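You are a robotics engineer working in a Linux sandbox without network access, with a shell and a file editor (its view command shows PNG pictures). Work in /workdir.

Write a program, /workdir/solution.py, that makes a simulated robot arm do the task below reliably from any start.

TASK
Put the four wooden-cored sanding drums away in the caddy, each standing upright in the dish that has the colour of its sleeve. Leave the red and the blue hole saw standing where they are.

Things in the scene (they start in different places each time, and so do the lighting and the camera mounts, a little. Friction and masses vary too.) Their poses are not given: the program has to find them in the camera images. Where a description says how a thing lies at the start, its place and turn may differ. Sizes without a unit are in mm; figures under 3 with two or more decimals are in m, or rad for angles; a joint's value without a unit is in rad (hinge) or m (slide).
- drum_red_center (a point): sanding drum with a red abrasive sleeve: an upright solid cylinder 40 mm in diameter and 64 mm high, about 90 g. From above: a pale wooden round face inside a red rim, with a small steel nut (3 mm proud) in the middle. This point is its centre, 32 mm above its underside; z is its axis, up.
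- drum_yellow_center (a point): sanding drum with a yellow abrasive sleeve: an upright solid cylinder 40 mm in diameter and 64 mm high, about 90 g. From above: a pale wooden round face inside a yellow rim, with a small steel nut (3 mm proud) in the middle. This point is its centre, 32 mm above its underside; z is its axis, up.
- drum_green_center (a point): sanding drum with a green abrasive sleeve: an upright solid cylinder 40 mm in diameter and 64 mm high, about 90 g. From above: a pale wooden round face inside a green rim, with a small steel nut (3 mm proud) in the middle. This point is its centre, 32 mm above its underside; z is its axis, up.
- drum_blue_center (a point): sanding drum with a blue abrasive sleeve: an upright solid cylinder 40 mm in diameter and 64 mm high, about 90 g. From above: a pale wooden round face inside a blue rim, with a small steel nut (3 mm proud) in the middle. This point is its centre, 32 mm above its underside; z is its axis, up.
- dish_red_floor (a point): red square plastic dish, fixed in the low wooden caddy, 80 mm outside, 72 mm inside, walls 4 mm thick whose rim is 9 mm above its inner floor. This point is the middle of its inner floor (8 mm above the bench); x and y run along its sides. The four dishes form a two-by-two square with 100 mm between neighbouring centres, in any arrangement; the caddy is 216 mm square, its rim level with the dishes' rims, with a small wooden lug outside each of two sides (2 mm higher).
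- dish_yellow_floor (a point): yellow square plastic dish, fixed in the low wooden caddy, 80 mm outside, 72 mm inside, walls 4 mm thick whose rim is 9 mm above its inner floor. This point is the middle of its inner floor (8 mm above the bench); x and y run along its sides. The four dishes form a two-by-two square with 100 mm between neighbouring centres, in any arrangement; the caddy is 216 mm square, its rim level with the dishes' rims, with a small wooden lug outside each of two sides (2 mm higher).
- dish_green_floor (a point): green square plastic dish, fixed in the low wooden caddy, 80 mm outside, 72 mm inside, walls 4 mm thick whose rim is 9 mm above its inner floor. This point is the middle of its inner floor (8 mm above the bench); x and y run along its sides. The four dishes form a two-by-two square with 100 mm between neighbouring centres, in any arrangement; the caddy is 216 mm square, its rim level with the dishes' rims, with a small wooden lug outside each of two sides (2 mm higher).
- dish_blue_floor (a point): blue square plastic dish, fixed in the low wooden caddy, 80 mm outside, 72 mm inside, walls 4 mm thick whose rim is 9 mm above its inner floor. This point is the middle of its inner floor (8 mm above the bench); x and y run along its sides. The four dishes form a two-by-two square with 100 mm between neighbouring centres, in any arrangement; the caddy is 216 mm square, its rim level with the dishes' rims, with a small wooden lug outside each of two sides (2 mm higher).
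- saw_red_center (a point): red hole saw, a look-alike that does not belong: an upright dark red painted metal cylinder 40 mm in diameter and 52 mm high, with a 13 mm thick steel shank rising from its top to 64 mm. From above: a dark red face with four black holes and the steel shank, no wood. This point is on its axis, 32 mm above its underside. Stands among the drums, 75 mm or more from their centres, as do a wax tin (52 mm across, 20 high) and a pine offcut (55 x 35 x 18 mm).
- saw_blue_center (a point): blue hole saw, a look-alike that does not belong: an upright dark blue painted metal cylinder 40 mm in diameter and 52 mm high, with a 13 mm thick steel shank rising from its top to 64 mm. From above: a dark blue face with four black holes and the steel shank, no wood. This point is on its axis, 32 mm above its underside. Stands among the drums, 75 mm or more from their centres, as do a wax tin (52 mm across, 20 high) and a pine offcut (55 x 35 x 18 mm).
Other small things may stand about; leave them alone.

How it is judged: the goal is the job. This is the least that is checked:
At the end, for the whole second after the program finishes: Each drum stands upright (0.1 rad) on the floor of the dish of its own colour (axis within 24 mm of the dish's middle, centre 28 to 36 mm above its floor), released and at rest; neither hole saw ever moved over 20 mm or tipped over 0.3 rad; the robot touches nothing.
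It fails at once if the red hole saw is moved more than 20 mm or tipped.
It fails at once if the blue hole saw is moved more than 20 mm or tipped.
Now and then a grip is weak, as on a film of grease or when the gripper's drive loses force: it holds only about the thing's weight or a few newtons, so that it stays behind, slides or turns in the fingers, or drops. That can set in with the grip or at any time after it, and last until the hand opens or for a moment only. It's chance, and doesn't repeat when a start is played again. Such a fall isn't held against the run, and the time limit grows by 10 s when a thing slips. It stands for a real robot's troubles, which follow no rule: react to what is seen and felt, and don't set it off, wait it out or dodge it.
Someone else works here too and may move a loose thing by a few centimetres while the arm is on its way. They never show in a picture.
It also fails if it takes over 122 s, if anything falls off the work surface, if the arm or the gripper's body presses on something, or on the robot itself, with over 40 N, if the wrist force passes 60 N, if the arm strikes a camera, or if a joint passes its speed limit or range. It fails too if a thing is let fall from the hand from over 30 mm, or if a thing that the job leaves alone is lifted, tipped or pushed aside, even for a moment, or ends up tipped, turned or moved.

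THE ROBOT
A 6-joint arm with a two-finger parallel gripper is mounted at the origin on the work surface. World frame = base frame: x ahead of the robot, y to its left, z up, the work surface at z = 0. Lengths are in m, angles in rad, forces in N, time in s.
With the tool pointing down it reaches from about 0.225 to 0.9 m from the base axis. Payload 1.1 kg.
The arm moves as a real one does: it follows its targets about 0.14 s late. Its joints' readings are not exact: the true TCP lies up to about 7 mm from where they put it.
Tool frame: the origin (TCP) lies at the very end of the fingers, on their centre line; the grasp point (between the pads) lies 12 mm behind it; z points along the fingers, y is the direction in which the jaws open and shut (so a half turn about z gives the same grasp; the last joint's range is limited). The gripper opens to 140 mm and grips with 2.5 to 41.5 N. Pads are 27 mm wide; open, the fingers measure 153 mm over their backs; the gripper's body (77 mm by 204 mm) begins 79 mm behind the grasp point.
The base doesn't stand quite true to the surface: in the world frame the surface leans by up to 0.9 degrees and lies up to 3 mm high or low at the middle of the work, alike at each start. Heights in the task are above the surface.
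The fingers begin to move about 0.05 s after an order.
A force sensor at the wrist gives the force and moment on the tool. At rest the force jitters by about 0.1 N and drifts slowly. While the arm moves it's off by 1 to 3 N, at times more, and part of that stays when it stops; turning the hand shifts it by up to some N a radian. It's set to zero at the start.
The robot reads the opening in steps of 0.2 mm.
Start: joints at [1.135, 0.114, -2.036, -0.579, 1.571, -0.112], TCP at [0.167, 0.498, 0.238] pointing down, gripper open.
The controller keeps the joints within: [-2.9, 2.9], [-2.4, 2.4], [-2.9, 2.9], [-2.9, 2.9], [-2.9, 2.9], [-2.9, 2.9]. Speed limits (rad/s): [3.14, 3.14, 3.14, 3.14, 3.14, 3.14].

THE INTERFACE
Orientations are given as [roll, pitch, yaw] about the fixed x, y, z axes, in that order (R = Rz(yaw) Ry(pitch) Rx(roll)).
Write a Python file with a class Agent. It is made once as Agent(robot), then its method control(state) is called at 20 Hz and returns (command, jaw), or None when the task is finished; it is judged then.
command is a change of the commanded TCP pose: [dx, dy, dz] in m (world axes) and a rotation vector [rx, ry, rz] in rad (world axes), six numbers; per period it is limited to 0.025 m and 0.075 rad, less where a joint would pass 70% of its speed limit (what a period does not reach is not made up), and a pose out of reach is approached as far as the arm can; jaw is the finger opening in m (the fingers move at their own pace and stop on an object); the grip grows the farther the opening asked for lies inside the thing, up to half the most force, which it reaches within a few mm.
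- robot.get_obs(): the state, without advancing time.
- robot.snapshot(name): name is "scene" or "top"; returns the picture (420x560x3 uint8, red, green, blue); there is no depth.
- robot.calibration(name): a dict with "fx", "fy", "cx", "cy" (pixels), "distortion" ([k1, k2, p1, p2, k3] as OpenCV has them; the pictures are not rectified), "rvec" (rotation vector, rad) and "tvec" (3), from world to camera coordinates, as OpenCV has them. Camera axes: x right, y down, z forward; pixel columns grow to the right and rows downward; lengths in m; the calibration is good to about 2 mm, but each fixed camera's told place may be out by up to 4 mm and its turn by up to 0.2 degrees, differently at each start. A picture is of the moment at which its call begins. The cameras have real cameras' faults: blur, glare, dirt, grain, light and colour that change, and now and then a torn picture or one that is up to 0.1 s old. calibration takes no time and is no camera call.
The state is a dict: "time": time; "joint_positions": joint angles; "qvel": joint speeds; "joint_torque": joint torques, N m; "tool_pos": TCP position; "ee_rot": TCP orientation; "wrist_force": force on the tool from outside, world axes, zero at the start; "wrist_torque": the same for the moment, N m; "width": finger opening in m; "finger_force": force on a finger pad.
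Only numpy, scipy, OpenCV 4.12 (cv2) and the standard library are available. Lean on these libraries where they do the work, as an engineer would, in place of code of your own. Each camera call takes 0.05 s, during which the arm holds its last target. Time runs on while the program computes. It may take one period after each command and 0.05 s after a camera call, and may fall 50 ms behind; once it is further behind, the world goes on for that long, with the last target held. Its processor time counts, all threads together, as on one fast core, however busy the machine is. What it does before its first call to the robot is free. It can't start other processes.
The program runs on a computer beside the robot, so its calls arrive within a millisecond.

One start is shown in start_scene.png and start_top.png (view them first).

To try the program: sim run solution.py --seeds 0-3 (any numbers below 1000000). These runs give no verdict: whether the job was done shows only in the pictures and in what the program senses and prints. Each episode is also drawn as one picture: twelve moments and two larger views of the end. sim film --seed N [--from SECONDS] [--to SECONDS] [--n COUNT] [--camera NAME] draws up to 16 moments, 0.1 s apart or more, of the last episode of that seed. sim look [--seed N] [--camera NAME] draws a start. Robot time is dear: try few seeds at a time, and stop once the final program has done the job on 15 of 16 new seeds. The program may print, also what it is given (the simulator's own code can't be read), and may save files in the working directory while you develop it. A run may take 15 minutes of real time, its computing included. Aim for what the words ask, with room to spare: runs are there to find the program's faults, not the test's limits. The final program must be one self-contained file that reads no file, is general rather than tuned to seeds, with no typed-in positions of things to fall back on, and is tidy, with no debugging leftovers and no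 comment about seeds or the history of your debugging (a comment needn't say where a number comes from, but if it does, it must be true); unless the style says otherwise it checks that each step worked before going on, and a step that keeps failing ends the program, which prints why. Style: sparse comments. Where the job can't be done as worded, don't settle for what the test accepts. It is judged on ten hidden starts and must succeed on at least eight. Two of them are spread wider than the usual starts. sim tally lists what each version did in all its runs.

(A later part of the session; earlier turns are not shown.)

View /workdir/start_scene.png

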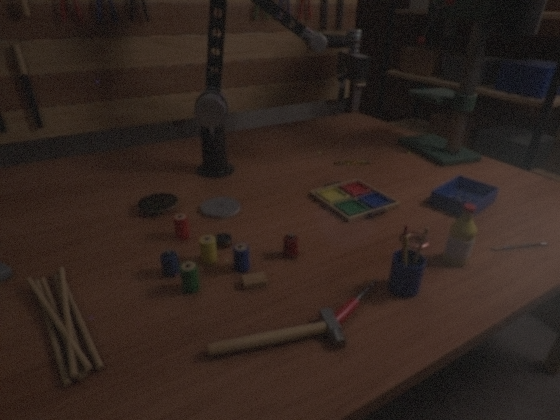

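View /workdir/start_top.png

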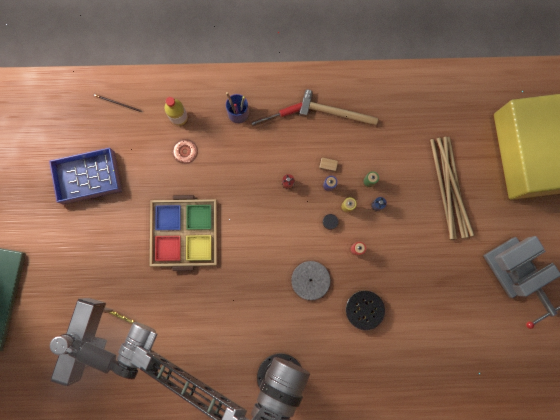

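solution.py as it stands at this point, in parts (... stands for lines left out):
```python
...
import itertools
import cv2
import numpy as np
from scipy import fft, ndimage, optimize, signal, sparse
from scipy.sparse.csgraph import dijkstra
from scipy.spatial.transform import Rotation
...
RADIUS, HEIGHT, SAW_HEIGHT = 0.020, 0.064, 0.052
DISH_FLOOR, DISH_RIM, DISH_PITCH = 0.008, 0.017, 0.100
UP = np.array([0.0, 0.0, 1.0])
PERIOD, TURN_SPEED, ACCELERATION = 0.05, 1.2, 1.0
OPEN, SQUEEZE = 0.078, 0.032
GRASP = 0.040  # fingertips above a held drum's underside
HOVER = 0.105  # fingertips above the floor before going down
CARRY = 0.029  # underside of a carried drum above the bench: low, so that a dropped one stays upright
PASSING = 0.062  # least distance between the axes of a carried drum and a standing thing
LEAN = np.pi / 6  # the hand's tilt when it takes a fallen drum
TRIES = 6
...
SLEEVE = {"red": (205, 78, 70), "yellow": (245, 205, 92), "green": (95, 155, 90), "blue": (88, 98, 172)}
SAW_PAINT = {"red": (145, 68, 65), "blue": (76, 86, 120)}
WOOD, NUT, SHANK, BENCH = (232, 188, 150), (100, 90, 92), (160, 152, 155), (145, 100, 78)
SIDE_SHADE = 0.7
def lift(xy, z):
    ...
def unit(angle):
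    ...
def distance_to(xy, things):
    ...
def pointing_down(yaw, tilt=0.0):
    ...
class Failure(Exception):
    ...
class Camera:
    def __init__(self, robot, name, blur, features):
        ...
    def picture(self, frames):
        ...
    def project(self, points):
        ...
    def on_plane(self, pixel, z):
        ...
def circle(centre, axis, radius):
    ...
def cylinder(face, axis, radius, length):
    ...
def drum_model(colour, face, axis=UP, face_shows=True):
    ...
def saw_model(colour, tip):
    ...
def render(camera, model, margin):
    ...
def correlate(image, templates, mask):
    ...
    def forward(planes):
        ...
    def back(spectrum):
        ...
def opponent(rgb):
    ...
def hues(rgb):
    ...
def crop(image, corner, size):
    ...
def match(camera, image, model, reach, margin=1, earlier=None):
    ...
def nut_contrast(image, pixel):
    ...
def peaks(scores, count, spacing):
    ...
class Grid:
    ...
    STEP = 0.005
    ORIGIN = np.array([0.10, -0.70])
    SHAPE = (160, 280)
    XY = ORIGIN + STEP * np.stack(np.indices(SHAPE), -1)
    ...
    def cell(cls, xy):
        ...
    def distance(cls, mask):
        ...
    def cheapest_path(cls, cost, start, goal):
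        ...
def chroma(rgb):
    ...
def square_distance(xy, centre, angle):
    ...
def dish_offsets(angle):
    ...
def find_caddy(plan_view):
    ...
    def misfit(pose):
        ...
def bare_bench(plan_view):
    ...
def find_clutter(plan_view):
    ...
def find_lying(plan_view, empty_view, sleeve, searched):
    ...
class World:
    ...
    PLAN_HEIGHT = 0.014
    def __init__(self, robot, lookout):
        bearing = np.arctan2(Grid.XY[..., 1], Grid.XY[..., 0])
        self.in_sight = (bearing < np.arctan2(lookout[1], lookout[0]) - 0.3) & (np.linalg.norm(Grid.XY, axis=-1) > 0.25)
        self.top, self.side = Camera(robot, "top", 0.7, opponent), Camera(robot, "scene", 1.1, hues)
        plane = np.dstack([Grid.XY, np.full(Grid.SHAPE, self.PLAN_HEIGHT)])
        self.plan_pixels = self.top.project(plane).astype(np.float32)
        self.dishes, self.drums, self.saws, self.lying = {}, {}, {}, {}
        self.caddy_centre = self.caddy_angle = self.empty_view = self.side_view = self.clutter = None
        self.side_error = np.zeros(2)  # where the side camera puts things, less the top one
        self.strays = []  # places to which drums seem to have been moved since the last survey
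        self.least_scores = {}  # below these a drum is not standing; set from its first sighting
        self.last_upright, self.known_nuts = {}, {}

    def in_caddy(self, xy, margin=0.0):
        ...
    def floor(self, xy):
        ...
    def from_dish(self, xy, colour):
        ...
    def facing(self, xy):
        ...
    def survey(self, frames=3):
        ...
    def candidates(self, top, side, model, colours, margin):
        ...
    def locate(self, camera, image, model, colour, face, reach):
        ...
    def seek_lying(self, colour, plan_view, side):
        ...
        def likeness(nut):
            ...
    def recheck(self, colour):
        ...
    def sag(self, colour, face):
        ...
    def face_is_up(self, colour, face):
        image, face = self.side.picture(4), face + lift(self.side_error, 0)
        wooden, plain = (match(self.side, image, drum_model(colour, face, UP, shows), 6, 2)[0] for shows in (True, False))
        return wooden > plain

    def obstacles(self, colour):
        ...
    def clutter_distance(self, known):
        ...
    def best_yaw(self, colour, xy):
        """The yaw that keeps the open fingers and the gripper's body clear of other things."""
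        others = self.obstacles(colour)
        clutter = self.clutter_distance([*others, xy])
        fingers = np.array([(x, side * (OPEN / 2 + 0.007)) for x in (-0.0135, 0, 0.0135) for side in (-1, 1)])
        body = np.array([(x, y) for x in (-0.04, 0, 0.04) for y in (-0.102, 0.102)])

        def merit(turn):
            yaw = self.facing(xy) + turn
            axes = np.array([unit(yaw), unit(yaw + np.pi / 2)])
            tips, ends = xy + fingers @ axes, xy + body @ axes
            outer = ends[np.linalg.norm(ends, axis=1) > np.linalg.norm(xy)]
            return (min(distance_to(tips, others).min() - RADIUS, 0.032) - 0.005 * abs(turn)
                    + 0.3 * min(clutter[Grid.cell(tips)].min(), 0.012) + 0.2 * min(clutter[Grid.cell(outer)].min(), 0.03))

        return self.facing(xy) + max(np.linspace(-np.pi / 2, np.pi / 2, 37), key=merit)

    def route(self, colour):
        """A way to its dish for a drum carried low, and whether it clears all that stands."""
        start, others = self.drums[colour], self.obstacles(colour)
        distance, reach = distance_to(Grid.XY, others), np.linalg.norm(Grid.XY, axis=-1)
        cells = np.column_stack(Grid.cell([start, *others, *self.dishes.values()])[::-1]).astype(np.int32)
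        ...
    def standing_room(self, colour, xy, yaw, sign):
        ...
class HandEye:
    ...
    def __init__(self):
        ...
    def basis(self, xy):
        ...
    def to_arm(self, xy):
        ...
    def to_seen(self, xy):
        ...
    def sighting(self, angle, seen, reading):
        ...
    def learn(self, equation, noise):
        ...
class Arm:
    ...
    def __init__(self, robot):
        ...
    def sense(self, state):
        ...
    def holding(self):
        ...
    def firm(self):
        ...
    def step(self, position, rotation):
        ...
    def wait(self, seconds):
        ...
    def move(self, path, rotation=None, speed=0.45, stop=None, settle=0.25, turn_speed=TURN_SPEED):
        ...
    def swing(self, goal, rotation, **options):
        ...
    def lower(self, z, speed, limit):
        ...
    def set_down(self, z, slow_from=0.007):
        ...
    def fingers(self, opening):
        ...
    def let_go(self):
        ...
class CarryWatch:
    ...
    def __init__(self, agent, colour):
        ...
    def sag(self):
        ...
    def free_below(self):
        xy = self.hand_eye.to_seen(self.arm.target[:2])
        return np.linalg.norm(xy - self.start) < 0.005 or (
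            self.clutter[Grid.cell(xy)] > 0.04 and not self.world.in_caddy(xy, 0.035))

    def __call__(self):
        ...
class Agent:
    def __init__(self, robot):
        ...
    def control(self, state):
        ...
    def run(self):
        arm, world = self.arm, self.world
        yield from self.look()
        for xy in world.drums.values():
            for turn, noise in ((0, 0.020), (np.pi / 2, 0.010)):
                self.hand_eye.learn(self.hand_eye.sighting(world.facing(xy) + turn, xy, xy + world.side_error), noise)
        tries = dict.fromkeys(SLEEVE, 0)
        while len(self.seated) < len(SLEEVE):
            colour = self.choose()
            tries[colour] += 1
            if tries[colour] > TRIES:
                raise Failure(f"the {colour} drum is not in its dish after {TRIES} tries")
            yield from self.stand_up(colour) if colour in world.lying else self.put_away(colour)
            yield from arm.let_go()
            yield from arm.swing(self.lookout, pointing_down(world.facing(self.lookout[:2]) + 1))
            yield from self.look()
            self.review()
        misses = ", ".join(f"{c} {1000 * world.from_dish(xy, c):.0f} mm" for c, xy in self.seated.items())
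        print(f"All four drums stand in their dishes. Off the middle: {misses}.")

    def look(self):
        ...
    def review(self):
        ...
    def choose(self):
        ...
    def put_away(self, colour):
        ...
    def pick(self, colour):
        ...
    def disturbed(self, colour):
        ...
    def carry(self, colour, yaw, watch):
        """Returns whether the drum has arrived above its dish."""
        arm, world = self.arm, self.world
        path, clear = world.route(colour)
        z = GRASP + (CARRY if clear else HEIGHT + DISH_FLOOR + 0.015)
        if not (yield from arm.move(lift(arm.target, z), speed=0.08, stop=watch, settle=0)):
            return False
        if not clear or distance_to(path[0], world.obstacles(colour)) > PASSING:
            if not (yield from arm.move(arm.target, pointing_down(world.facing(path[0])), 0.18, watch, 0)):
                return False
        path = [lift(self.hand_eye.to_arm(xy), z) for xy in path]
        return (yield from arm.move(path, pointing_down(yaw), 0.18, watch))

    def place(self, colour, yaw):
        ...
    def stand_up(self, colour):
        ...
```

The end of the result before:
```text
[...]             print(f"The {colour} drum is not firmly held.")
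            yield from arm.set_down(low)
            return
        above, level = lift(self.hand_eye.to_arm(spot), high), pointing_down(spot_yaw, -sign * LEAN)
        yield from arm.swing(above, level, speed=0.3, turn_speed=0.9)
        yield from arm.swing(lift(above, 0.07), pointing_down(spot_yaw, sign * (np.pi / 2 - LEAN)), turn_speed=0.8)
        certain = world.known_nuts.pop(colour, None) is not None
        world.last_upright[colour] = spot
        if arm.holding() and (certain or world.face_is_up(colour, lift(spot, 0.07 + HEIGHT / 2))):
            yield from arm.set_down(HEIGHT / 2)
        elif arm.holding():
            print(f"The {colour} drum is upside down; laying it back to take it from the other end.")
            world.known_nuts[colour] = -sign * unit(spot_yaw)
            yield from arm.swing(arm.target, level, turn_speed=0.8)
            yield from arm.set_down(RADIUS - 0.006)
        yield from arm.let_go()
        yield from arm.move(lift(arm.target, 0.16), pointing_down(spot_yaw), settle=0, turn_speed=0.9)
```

```bash
cd /workdir; python - <<'E'
s=open('solution.py').read()
def rep(a,b):
    global s
    assert s.count(a)==1,a
    s=s.replace(a,b)
rep("self.clutter[Grid.cell(xy)] > 0.04 and","self.clutter[Grid.cell(xy)] > 0.052 and")
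rep("distance_to(path[0], world.obstacles(colour)) > PASSING:","distance_to(path[0], world.obstacles(colour)) > 0.07:")
rep("pointing_down(world.facing(self.lookout[:2]) + 1)","pointing_down(0)")
rep('''        return self.facing(xy) + max(np.linspace(-np.pi / 2, np.pi / 2, 37), key=merit)
''','''        turns = np.linspace(-np.pi / 2, np.pi / 2, 37)
        within_wrist_range = abs(self.facing(xy) + turns - np.arctan2(xy[1], xy[0])) < 2.6
        return self.facing(xy) + max(turns[within_wrist_range], key=merit)
''')
rep('''                    + 0.3 * min(clutter[Grid.cell(tips)].min(), 0.012) + 0.2''','''                    + 0.3 * min(clutter[Grid.cell(tips)].min(), 0.012)
                    + 0.2''')
rep('''        wooden, plain = (match(self.side, image, drum_model(colour, face, UP, shows), 6, 2)[0] for shows in (True, False))
''','''        wooden, plain = (match(self.side, image, drum_model(colour, face, UP, shows), 6, 2)[0]
                         for shows in (True, False))
''')
rep('''        bearing = np.arctan2(Grid.XY[..., 1], Grid.XY[..., 0])
        self.in_sight = (bearing < np.arctan2(lookout[1], lookout[0]) - 0.3) & (np.linalg.norm(Grid.XY, axis=-1) > 0.25)
''','''        bearing, reach = np.arctan2(Grid.XY[..., 1], Grid.XY[..., 0]), np.linalg.norm(Grid.XY, axis=-1)
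        self.in_sight = (bearing < np.arctan2(lookout[1], lookout[0]) - 0.3) & (reach > 0.25)
''')
open('solution.py','w').write(s)
E
sim run solution.py --seeds 100-107 | cut -c1-260
```

```text
seed 100: ran (59.83 s, 1.03 s of it while the program computed)
  peaks (forces smoothed over 0.04 s; joint_speed as a share of its limit): {'wrist_N': 11.08, 'joint_speed': 0.3}
  printed:
    All four drums stand in their dishes. Off the middle: blue 5 mm, yellow 1 mm, green 0 mm, red 1 mm.
seed 101: ran (70.22 s, 1.22 s of it while the program computed)
  peaks (forces smoothed over 0.04 s; joint_speed as a share of its limit): {'wrist_N': 9.11, 'joint_speed': 0.37}
  printed:
    The blue drum is only weakly held.
    The blue drum is only weakly held.
    All four drums stand in their dishes. Off the middle: blue 3 mm, green 1 mm, red 2 mm, yellow 1 mm.
seed 102: ran (58.51 s, 1.01 s of it while the program computed)
  peaks (forces smoothed over 0.04 s; joint_speed as a share of its limit): {'wrist_N': 9.01, 'joint_speed': 0.32}; upsets: ['drum_red was moved 26 mm at 4.2 s']
  printed:
    All four drums stand in their dishes. Off the middle: blue 2 mm, red 2 mm, green 0 mm, yellow 1 mm.
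seed 103: ran (58.13 s, 1.33 s of it while the program computed)
  peaks (forces smoothed over 0.04 s; joint_speed as a share of its limit): {'wrist_N': 9.73, 'joint_speed': 0.27}; upsets: ['drum_red was moved 18 mm at 2.1 s']
  printed:
    The red drum or its neighbour seems to have moved; looking again.
    All four drums stand in their dishes. Off the middle: red 2 mm, yellow 1 mm, green 0 mm, blue 0 mm.
seed 104: ran (65.89 s, 0.89 s of it while the program computed)
  peaks (forces smoothed over 0.04 s; joint_speed as a share of its limit): {'wrist_N': 12.14, 'joint_speed': 0.28}
  printed:
    The green drum is only weakly held.
    All four drums stand in their dishes. Off the middle: green 6 mm, yellow 0 mm, red 1 mm, blue 1 mm.
seed 105: ran (57.78 s, 0.82 s of it while the program computed)
  peaks (forces smoothed over 0.04 s; joint_speed as a share of its limit): {'wrist_N': 12.17, 'joint_speed': 0.31}; upsets: ['drum_red was moved 29 mm at 7.9 s']
  printed:
    All four drums stand in their dishes. Off the middle: yellow 4 mm, green 2 mm, blue 1 mm, red 1 mm.
seed 106: ran (60.53 s, 0.83 s of it while the program computed)
  peaks (forces smoothed over 0.04 s; joint_speed as a share of its limit): {'wrist_N': 9.52, 'joint_speed': 0.35}
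  printed:
    All four drums stand in their dishes. Off the middle: red 2 mm, yellow 1 mm, blue 1 mm, green 0 mm.
seed 107: ran (60.01 s, 1.21 s of it while the program computed)
  peaks (forces smoothed over 0.04 s; joint_speed as a share of its limit): {'wrist_N': 14.32, 'joint_speed': 0.32}
  printed:
    All four drums stand in their dishes. Off the middle: blue 2 mm, green 1 mm, yellow 0 mm, red 1 mm.
seed 100 drawn, picture: /workdir/pics/film_50_100.png
seed 101 drawn, picture: /workdir/pics/film_50_101.png
seed 102 drawn, picture: /workdir/pics/film_50_102.png
seed 103 drawn, picture: /workdir/pics/film_50_103.png
seed 104 drawn, picture: /workdir/pics/film_50_104.png
seed 105 drawn, picture: /workdir/pics/film_50_105.png
seed 106 drawn, picture: /workdir/pics/film_50_106.png
seed 107 drawn, picture: /workdir/pics/film_50_107.png
8 run
```

```bash
cd /workdir; sim run solution.py --seeds 108-115 | cut -c1-260; cat > v7.py <<'E'
import cv2,glob,numpy as np
for k,rng in enumerate((range(100,108),range(108,116))):
    o=[]
    for s in rng:
        im=cv2.imread(glob.glob(f'pics/film_*_{s}.png')[0])
        first=cv2.resize(im[70:170,40:260],(440,200),interpolation=cv2.INTER_CUBIC)
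        end=cv2.resize(im[675+140:675+340,680:1120],(440,200))
        top=cv2.resize(im[675+150:675+330,130:490],(440,220))
        cv2.putText(first,str(s),(5,20),0,.7,(255,255,255),2); o.append(np.vstack([first,end,top]))
    cv2.imwrite(f'F{k}.png',np.vstack([np.hstack(o[:4]),np.hstack(o[4:])]))
E
python v7.py
```

View /workdir/F0.png

View /workdir/F1.png

```text
seed 108: ran (57.73 s, 1.07 s of it while the program computed)
  peaks (forces smoothed over 0.04 s; joint_speed as a share of its limit): {'wrist_N': 11.02, 'joint_speed': 0.36}; upsets: ['drum_red was moved 27 mm at 2.0 s']
  printed:
    All four drums stand in their dishes. Off the middle: yellow 2 mm, red 1 mm, green 1 mm, blue 0 mm.
seed 109: ran (126.22 s, 2.73 s of it while the program computed)
  peaks (forces smoothed over 0.04 s; joint_speed as a share of its limit): {'wrist_N': 14.52, 'joint_speed': 0.56}
  printed:
    The green drum has fallen over; standing it up.
    The green drum has fallen over; standing it up.
    The yellow drum is only weakly held.
    The yellow drum has fallen over; standing it up.
    The fingers met something on the way down to the yellow drum.
    The yellow drum has fallen over; standing it up.
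    The fingers met something on the way down to the yellow drum.
    The yellow drum has fallen over; standing it up.
    The fingers met something on the way down to the yellow drum.
    The yellow drum has fallen over; standing it up.
    The fingers met something on the way down to the yellow drum.
    Stopped: the yellow drum is not in its dish after 6 tries.
seed 110: ran (63.32 s, 0.82 s of it while the program computed)
  peaks (forces smoothed over 0.04 s; joint_speed as a share of its limit): {'wrist_N': 12.09, 'joint_speed': 0.29}
  printed:
    All four drums stand in their dishes. Off the middle: yellow 10 mm, blue 1 mm, red 1 mm, green 1 mm.
seed 111: ran (65.01 s, 0.96 s of it while the program computed)
  peaks (forces smoothed over 0.04 s; joint_speed as a share of its limit): {'wrist_N': 11.52, 'joint_speed': 0.35}
  printed:
    The red drum is only weakly held.
    All four drums stand in their dishes. Off the middle: red 5 mm, green 1 mm, yellow 1 mm, blue 2 mm.
seed 112: ran (59.27 s, 0.82 s of it while the program computed)
  peaks (forces smoothed over 0.04 s; joint_speed as a share of its limit): {'wrist_N': 12.41, 'joint_speed': 0.35}
  printed:
    All four drums stand in their dishes. Off the middle: red 1 mm, yellow 1 mm, blue 2 mm, green 1 mm.
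seed 113: ran (61.4 s, 1.1 s of it while the program computed)
  peaks (forces smoothed over 0.04 s; joint_speed as a share of its limit): {'wrist_N': 11.18, 'joint_speed': 0.36}
  printed:
    All four drums stand in their dishes. Off the middle: red 4 mm, yellow 2 mm, green 2 mm, blue 2 mm.
seed 114: ran (68.18 s, 1.03 s of it while the program computed)
  peaks (forces smoothed over 0.04 s; joint_speed as a share of its limit): {'wrist_N': 9.58, 'joint_speed': 0.33}
  printed:
    The green drum is only weakly held.
    All four drums stand in their dishes. Off the middle: red 4 mm, green 1 mm, blue 3 mm, yellow 1 mm.
seed 115: ran (71.58 s, 1.63 s of it while the program computed)
  peaks (forces smoothed over 0.04 s; joint_speed as a share of its limit): {'wrist_N': 9.42, 'joint_speed': 0.35}
  printed:
    The green drum or its neighbour seems to have moved; looking again.
    All four drums stand in their dishes. Off the middle: yellow 3 mm, blue 0 mm, green 1 mm, red 1 mm.
seed 108 drawn, picture: /workdir/pics/film_58_108.png
seed 109 drawn, picture: /workdir/pics/film_58_109.png
seed 110 drawn, picture: /workdir/pics/film_58_110.png
seed 111 drawn, picture: /workdir/pics/film_58_111.png
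seed 112 drawn, picture: /workdir/pics/film_58_112.png
seed 113 drawn, picture: /workdir/pics/film_58_113.png
seed 114 drawn, picture: /workdir/pics/film_58_114.png
seed 115 drawn, picture: /workdir/pics/film_58_115.png
8 run
```

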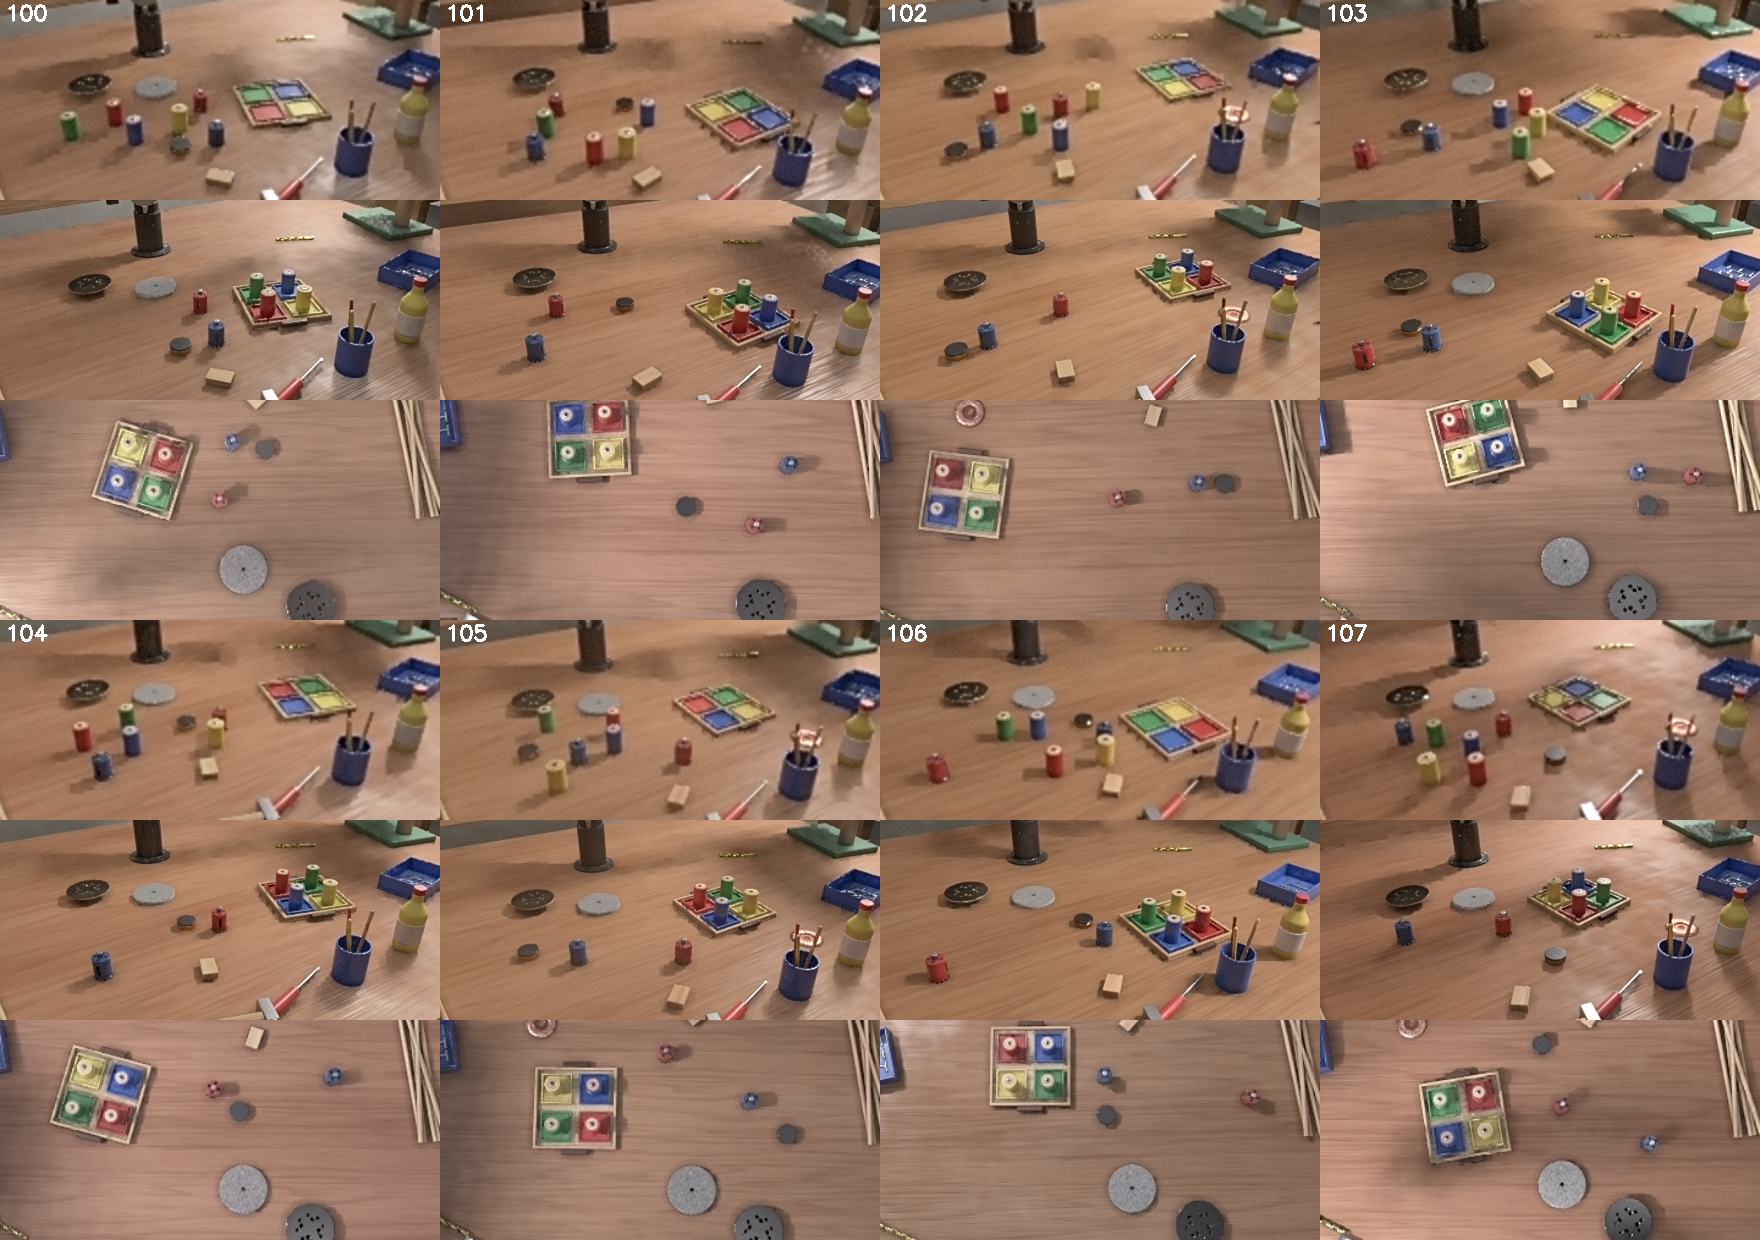

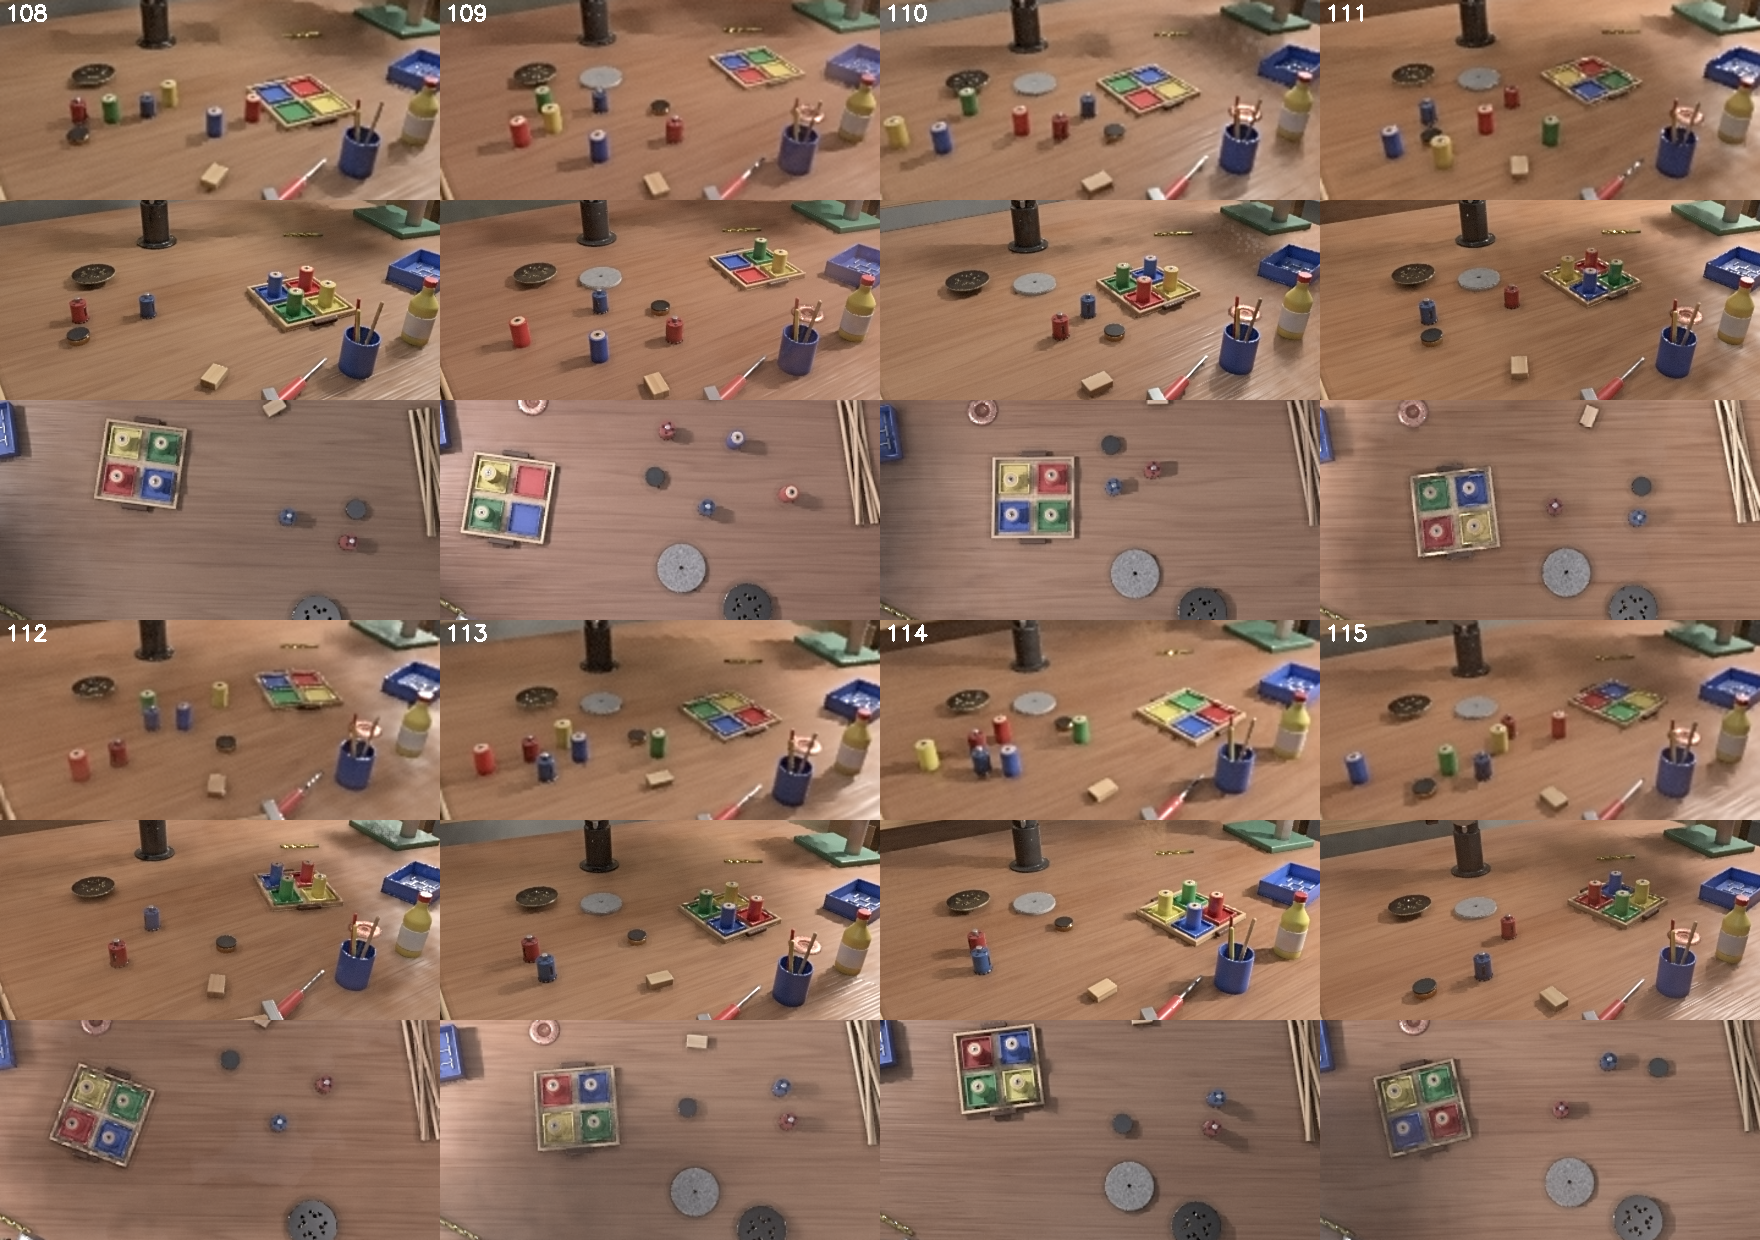

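```bash
cd /workdir; sim film --seed 109 --from 16 --to 120 --n 16 --camera scene; sim look --seed 109 --camera top; sim tally | tail -20; ls -t pics | head -2; cp pics/$(ls -t pics | grep look | head -1) L.png; cp pics/$(ls -t pics | grep -v look | head -1) M.png
```

View /workdir/M.png

View /workdir/L.png

```text
picture: /workdir/pics/part_0_109.png
picture: /workdir/pics/look_3.png
version 1, probe.py: 4 runs, on seeds 0-3; peak wrist force 0 N, highest fall 0 mm, largest shift of a thing to be left alone 0 mm
version 2, probe.py: 16 runs, on seeds 4-19; peak wrist force 0 N, highest fall 0 mm, largest shift of a thing to be left alone 0 mm
version 3, dev.py: 2 runs, on seeds 0-1; peak wrist force 12 N, highest fall 0 mm, largest shift of a thing to be left alone 0 mm
version 4, dev.py: 6 runs, on seeds 2-7; peak wrist force 16 N, highest fall 0 mm, largest shift of a thing to be left alone 0 mm
version 5, dev.py: 2 runs, on seeds 8-9; peak wrist force 14 N, highest fall 1 mm, largest shift of a thing to be left alone 0 mm
version 6, dev.py: 2 runs, on seeds 8-9; peak wrist force 24 N, highest fall 1 mm, largest shift of a thing to be left alone 0 mm
version 7, dev10.py: 1 runs, on seeds 10; peak wrist force 15 N, highest fall 14 mm, largest shift of a thing to be left alone 0 mm
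version 8, dev11.py: 1 runs, on seeds 11; peak wrist force 26 N, highest fall 17 mm, largest shift of a thing to be left alone 0 mm
version 9, dev.py: 6 runs, on seeds 20-25; peak wrist force 14 N, highest fall 0 mm, largest shift of a thing to be left alone 0 mm
version 10, dev10.py: 1 runs, on seeds 10; peak wrist force 9 N, highest fall 19 mm, largest shift of a thing to be left alone 0 mm
version 11, dev11.py: 1 runs, on seeds 11; peak wrist force 21 N, highest fall 4 mm, largest shift of a thing to be left alone 0 mm
version 12, solution.py as it stands: 16 runs, on seeds 100-115; peak wrist force 14 N, highest fall 0 mm, largest shift of a thing to be left alone 0 mm
look_3.png
part_0_109.png
```

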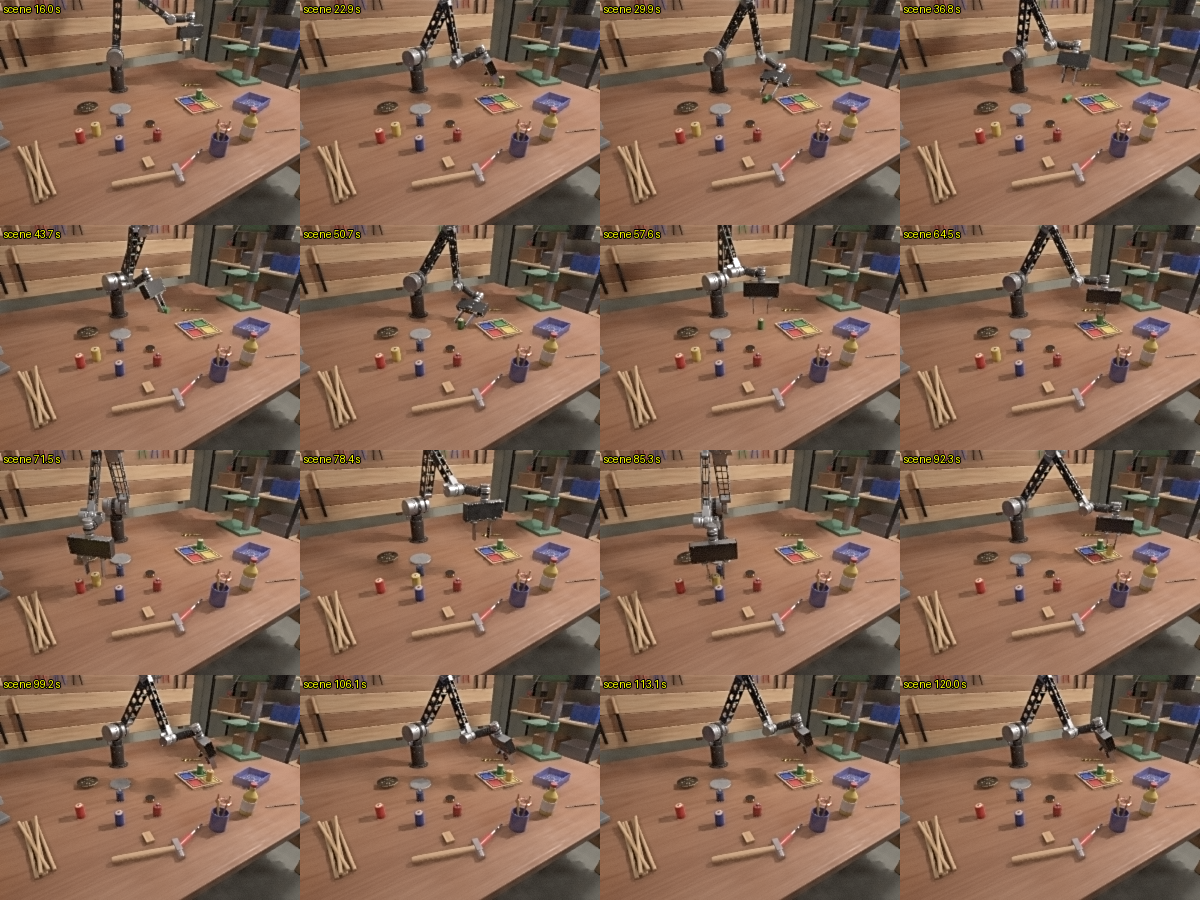

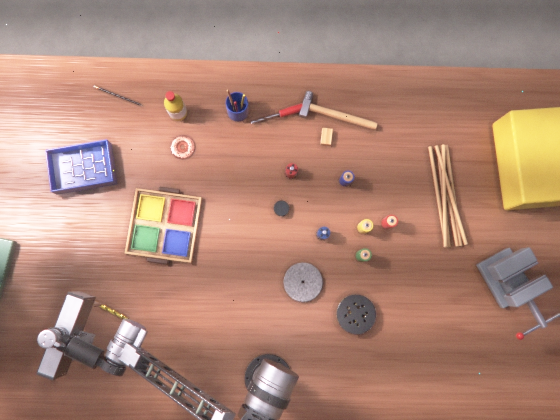

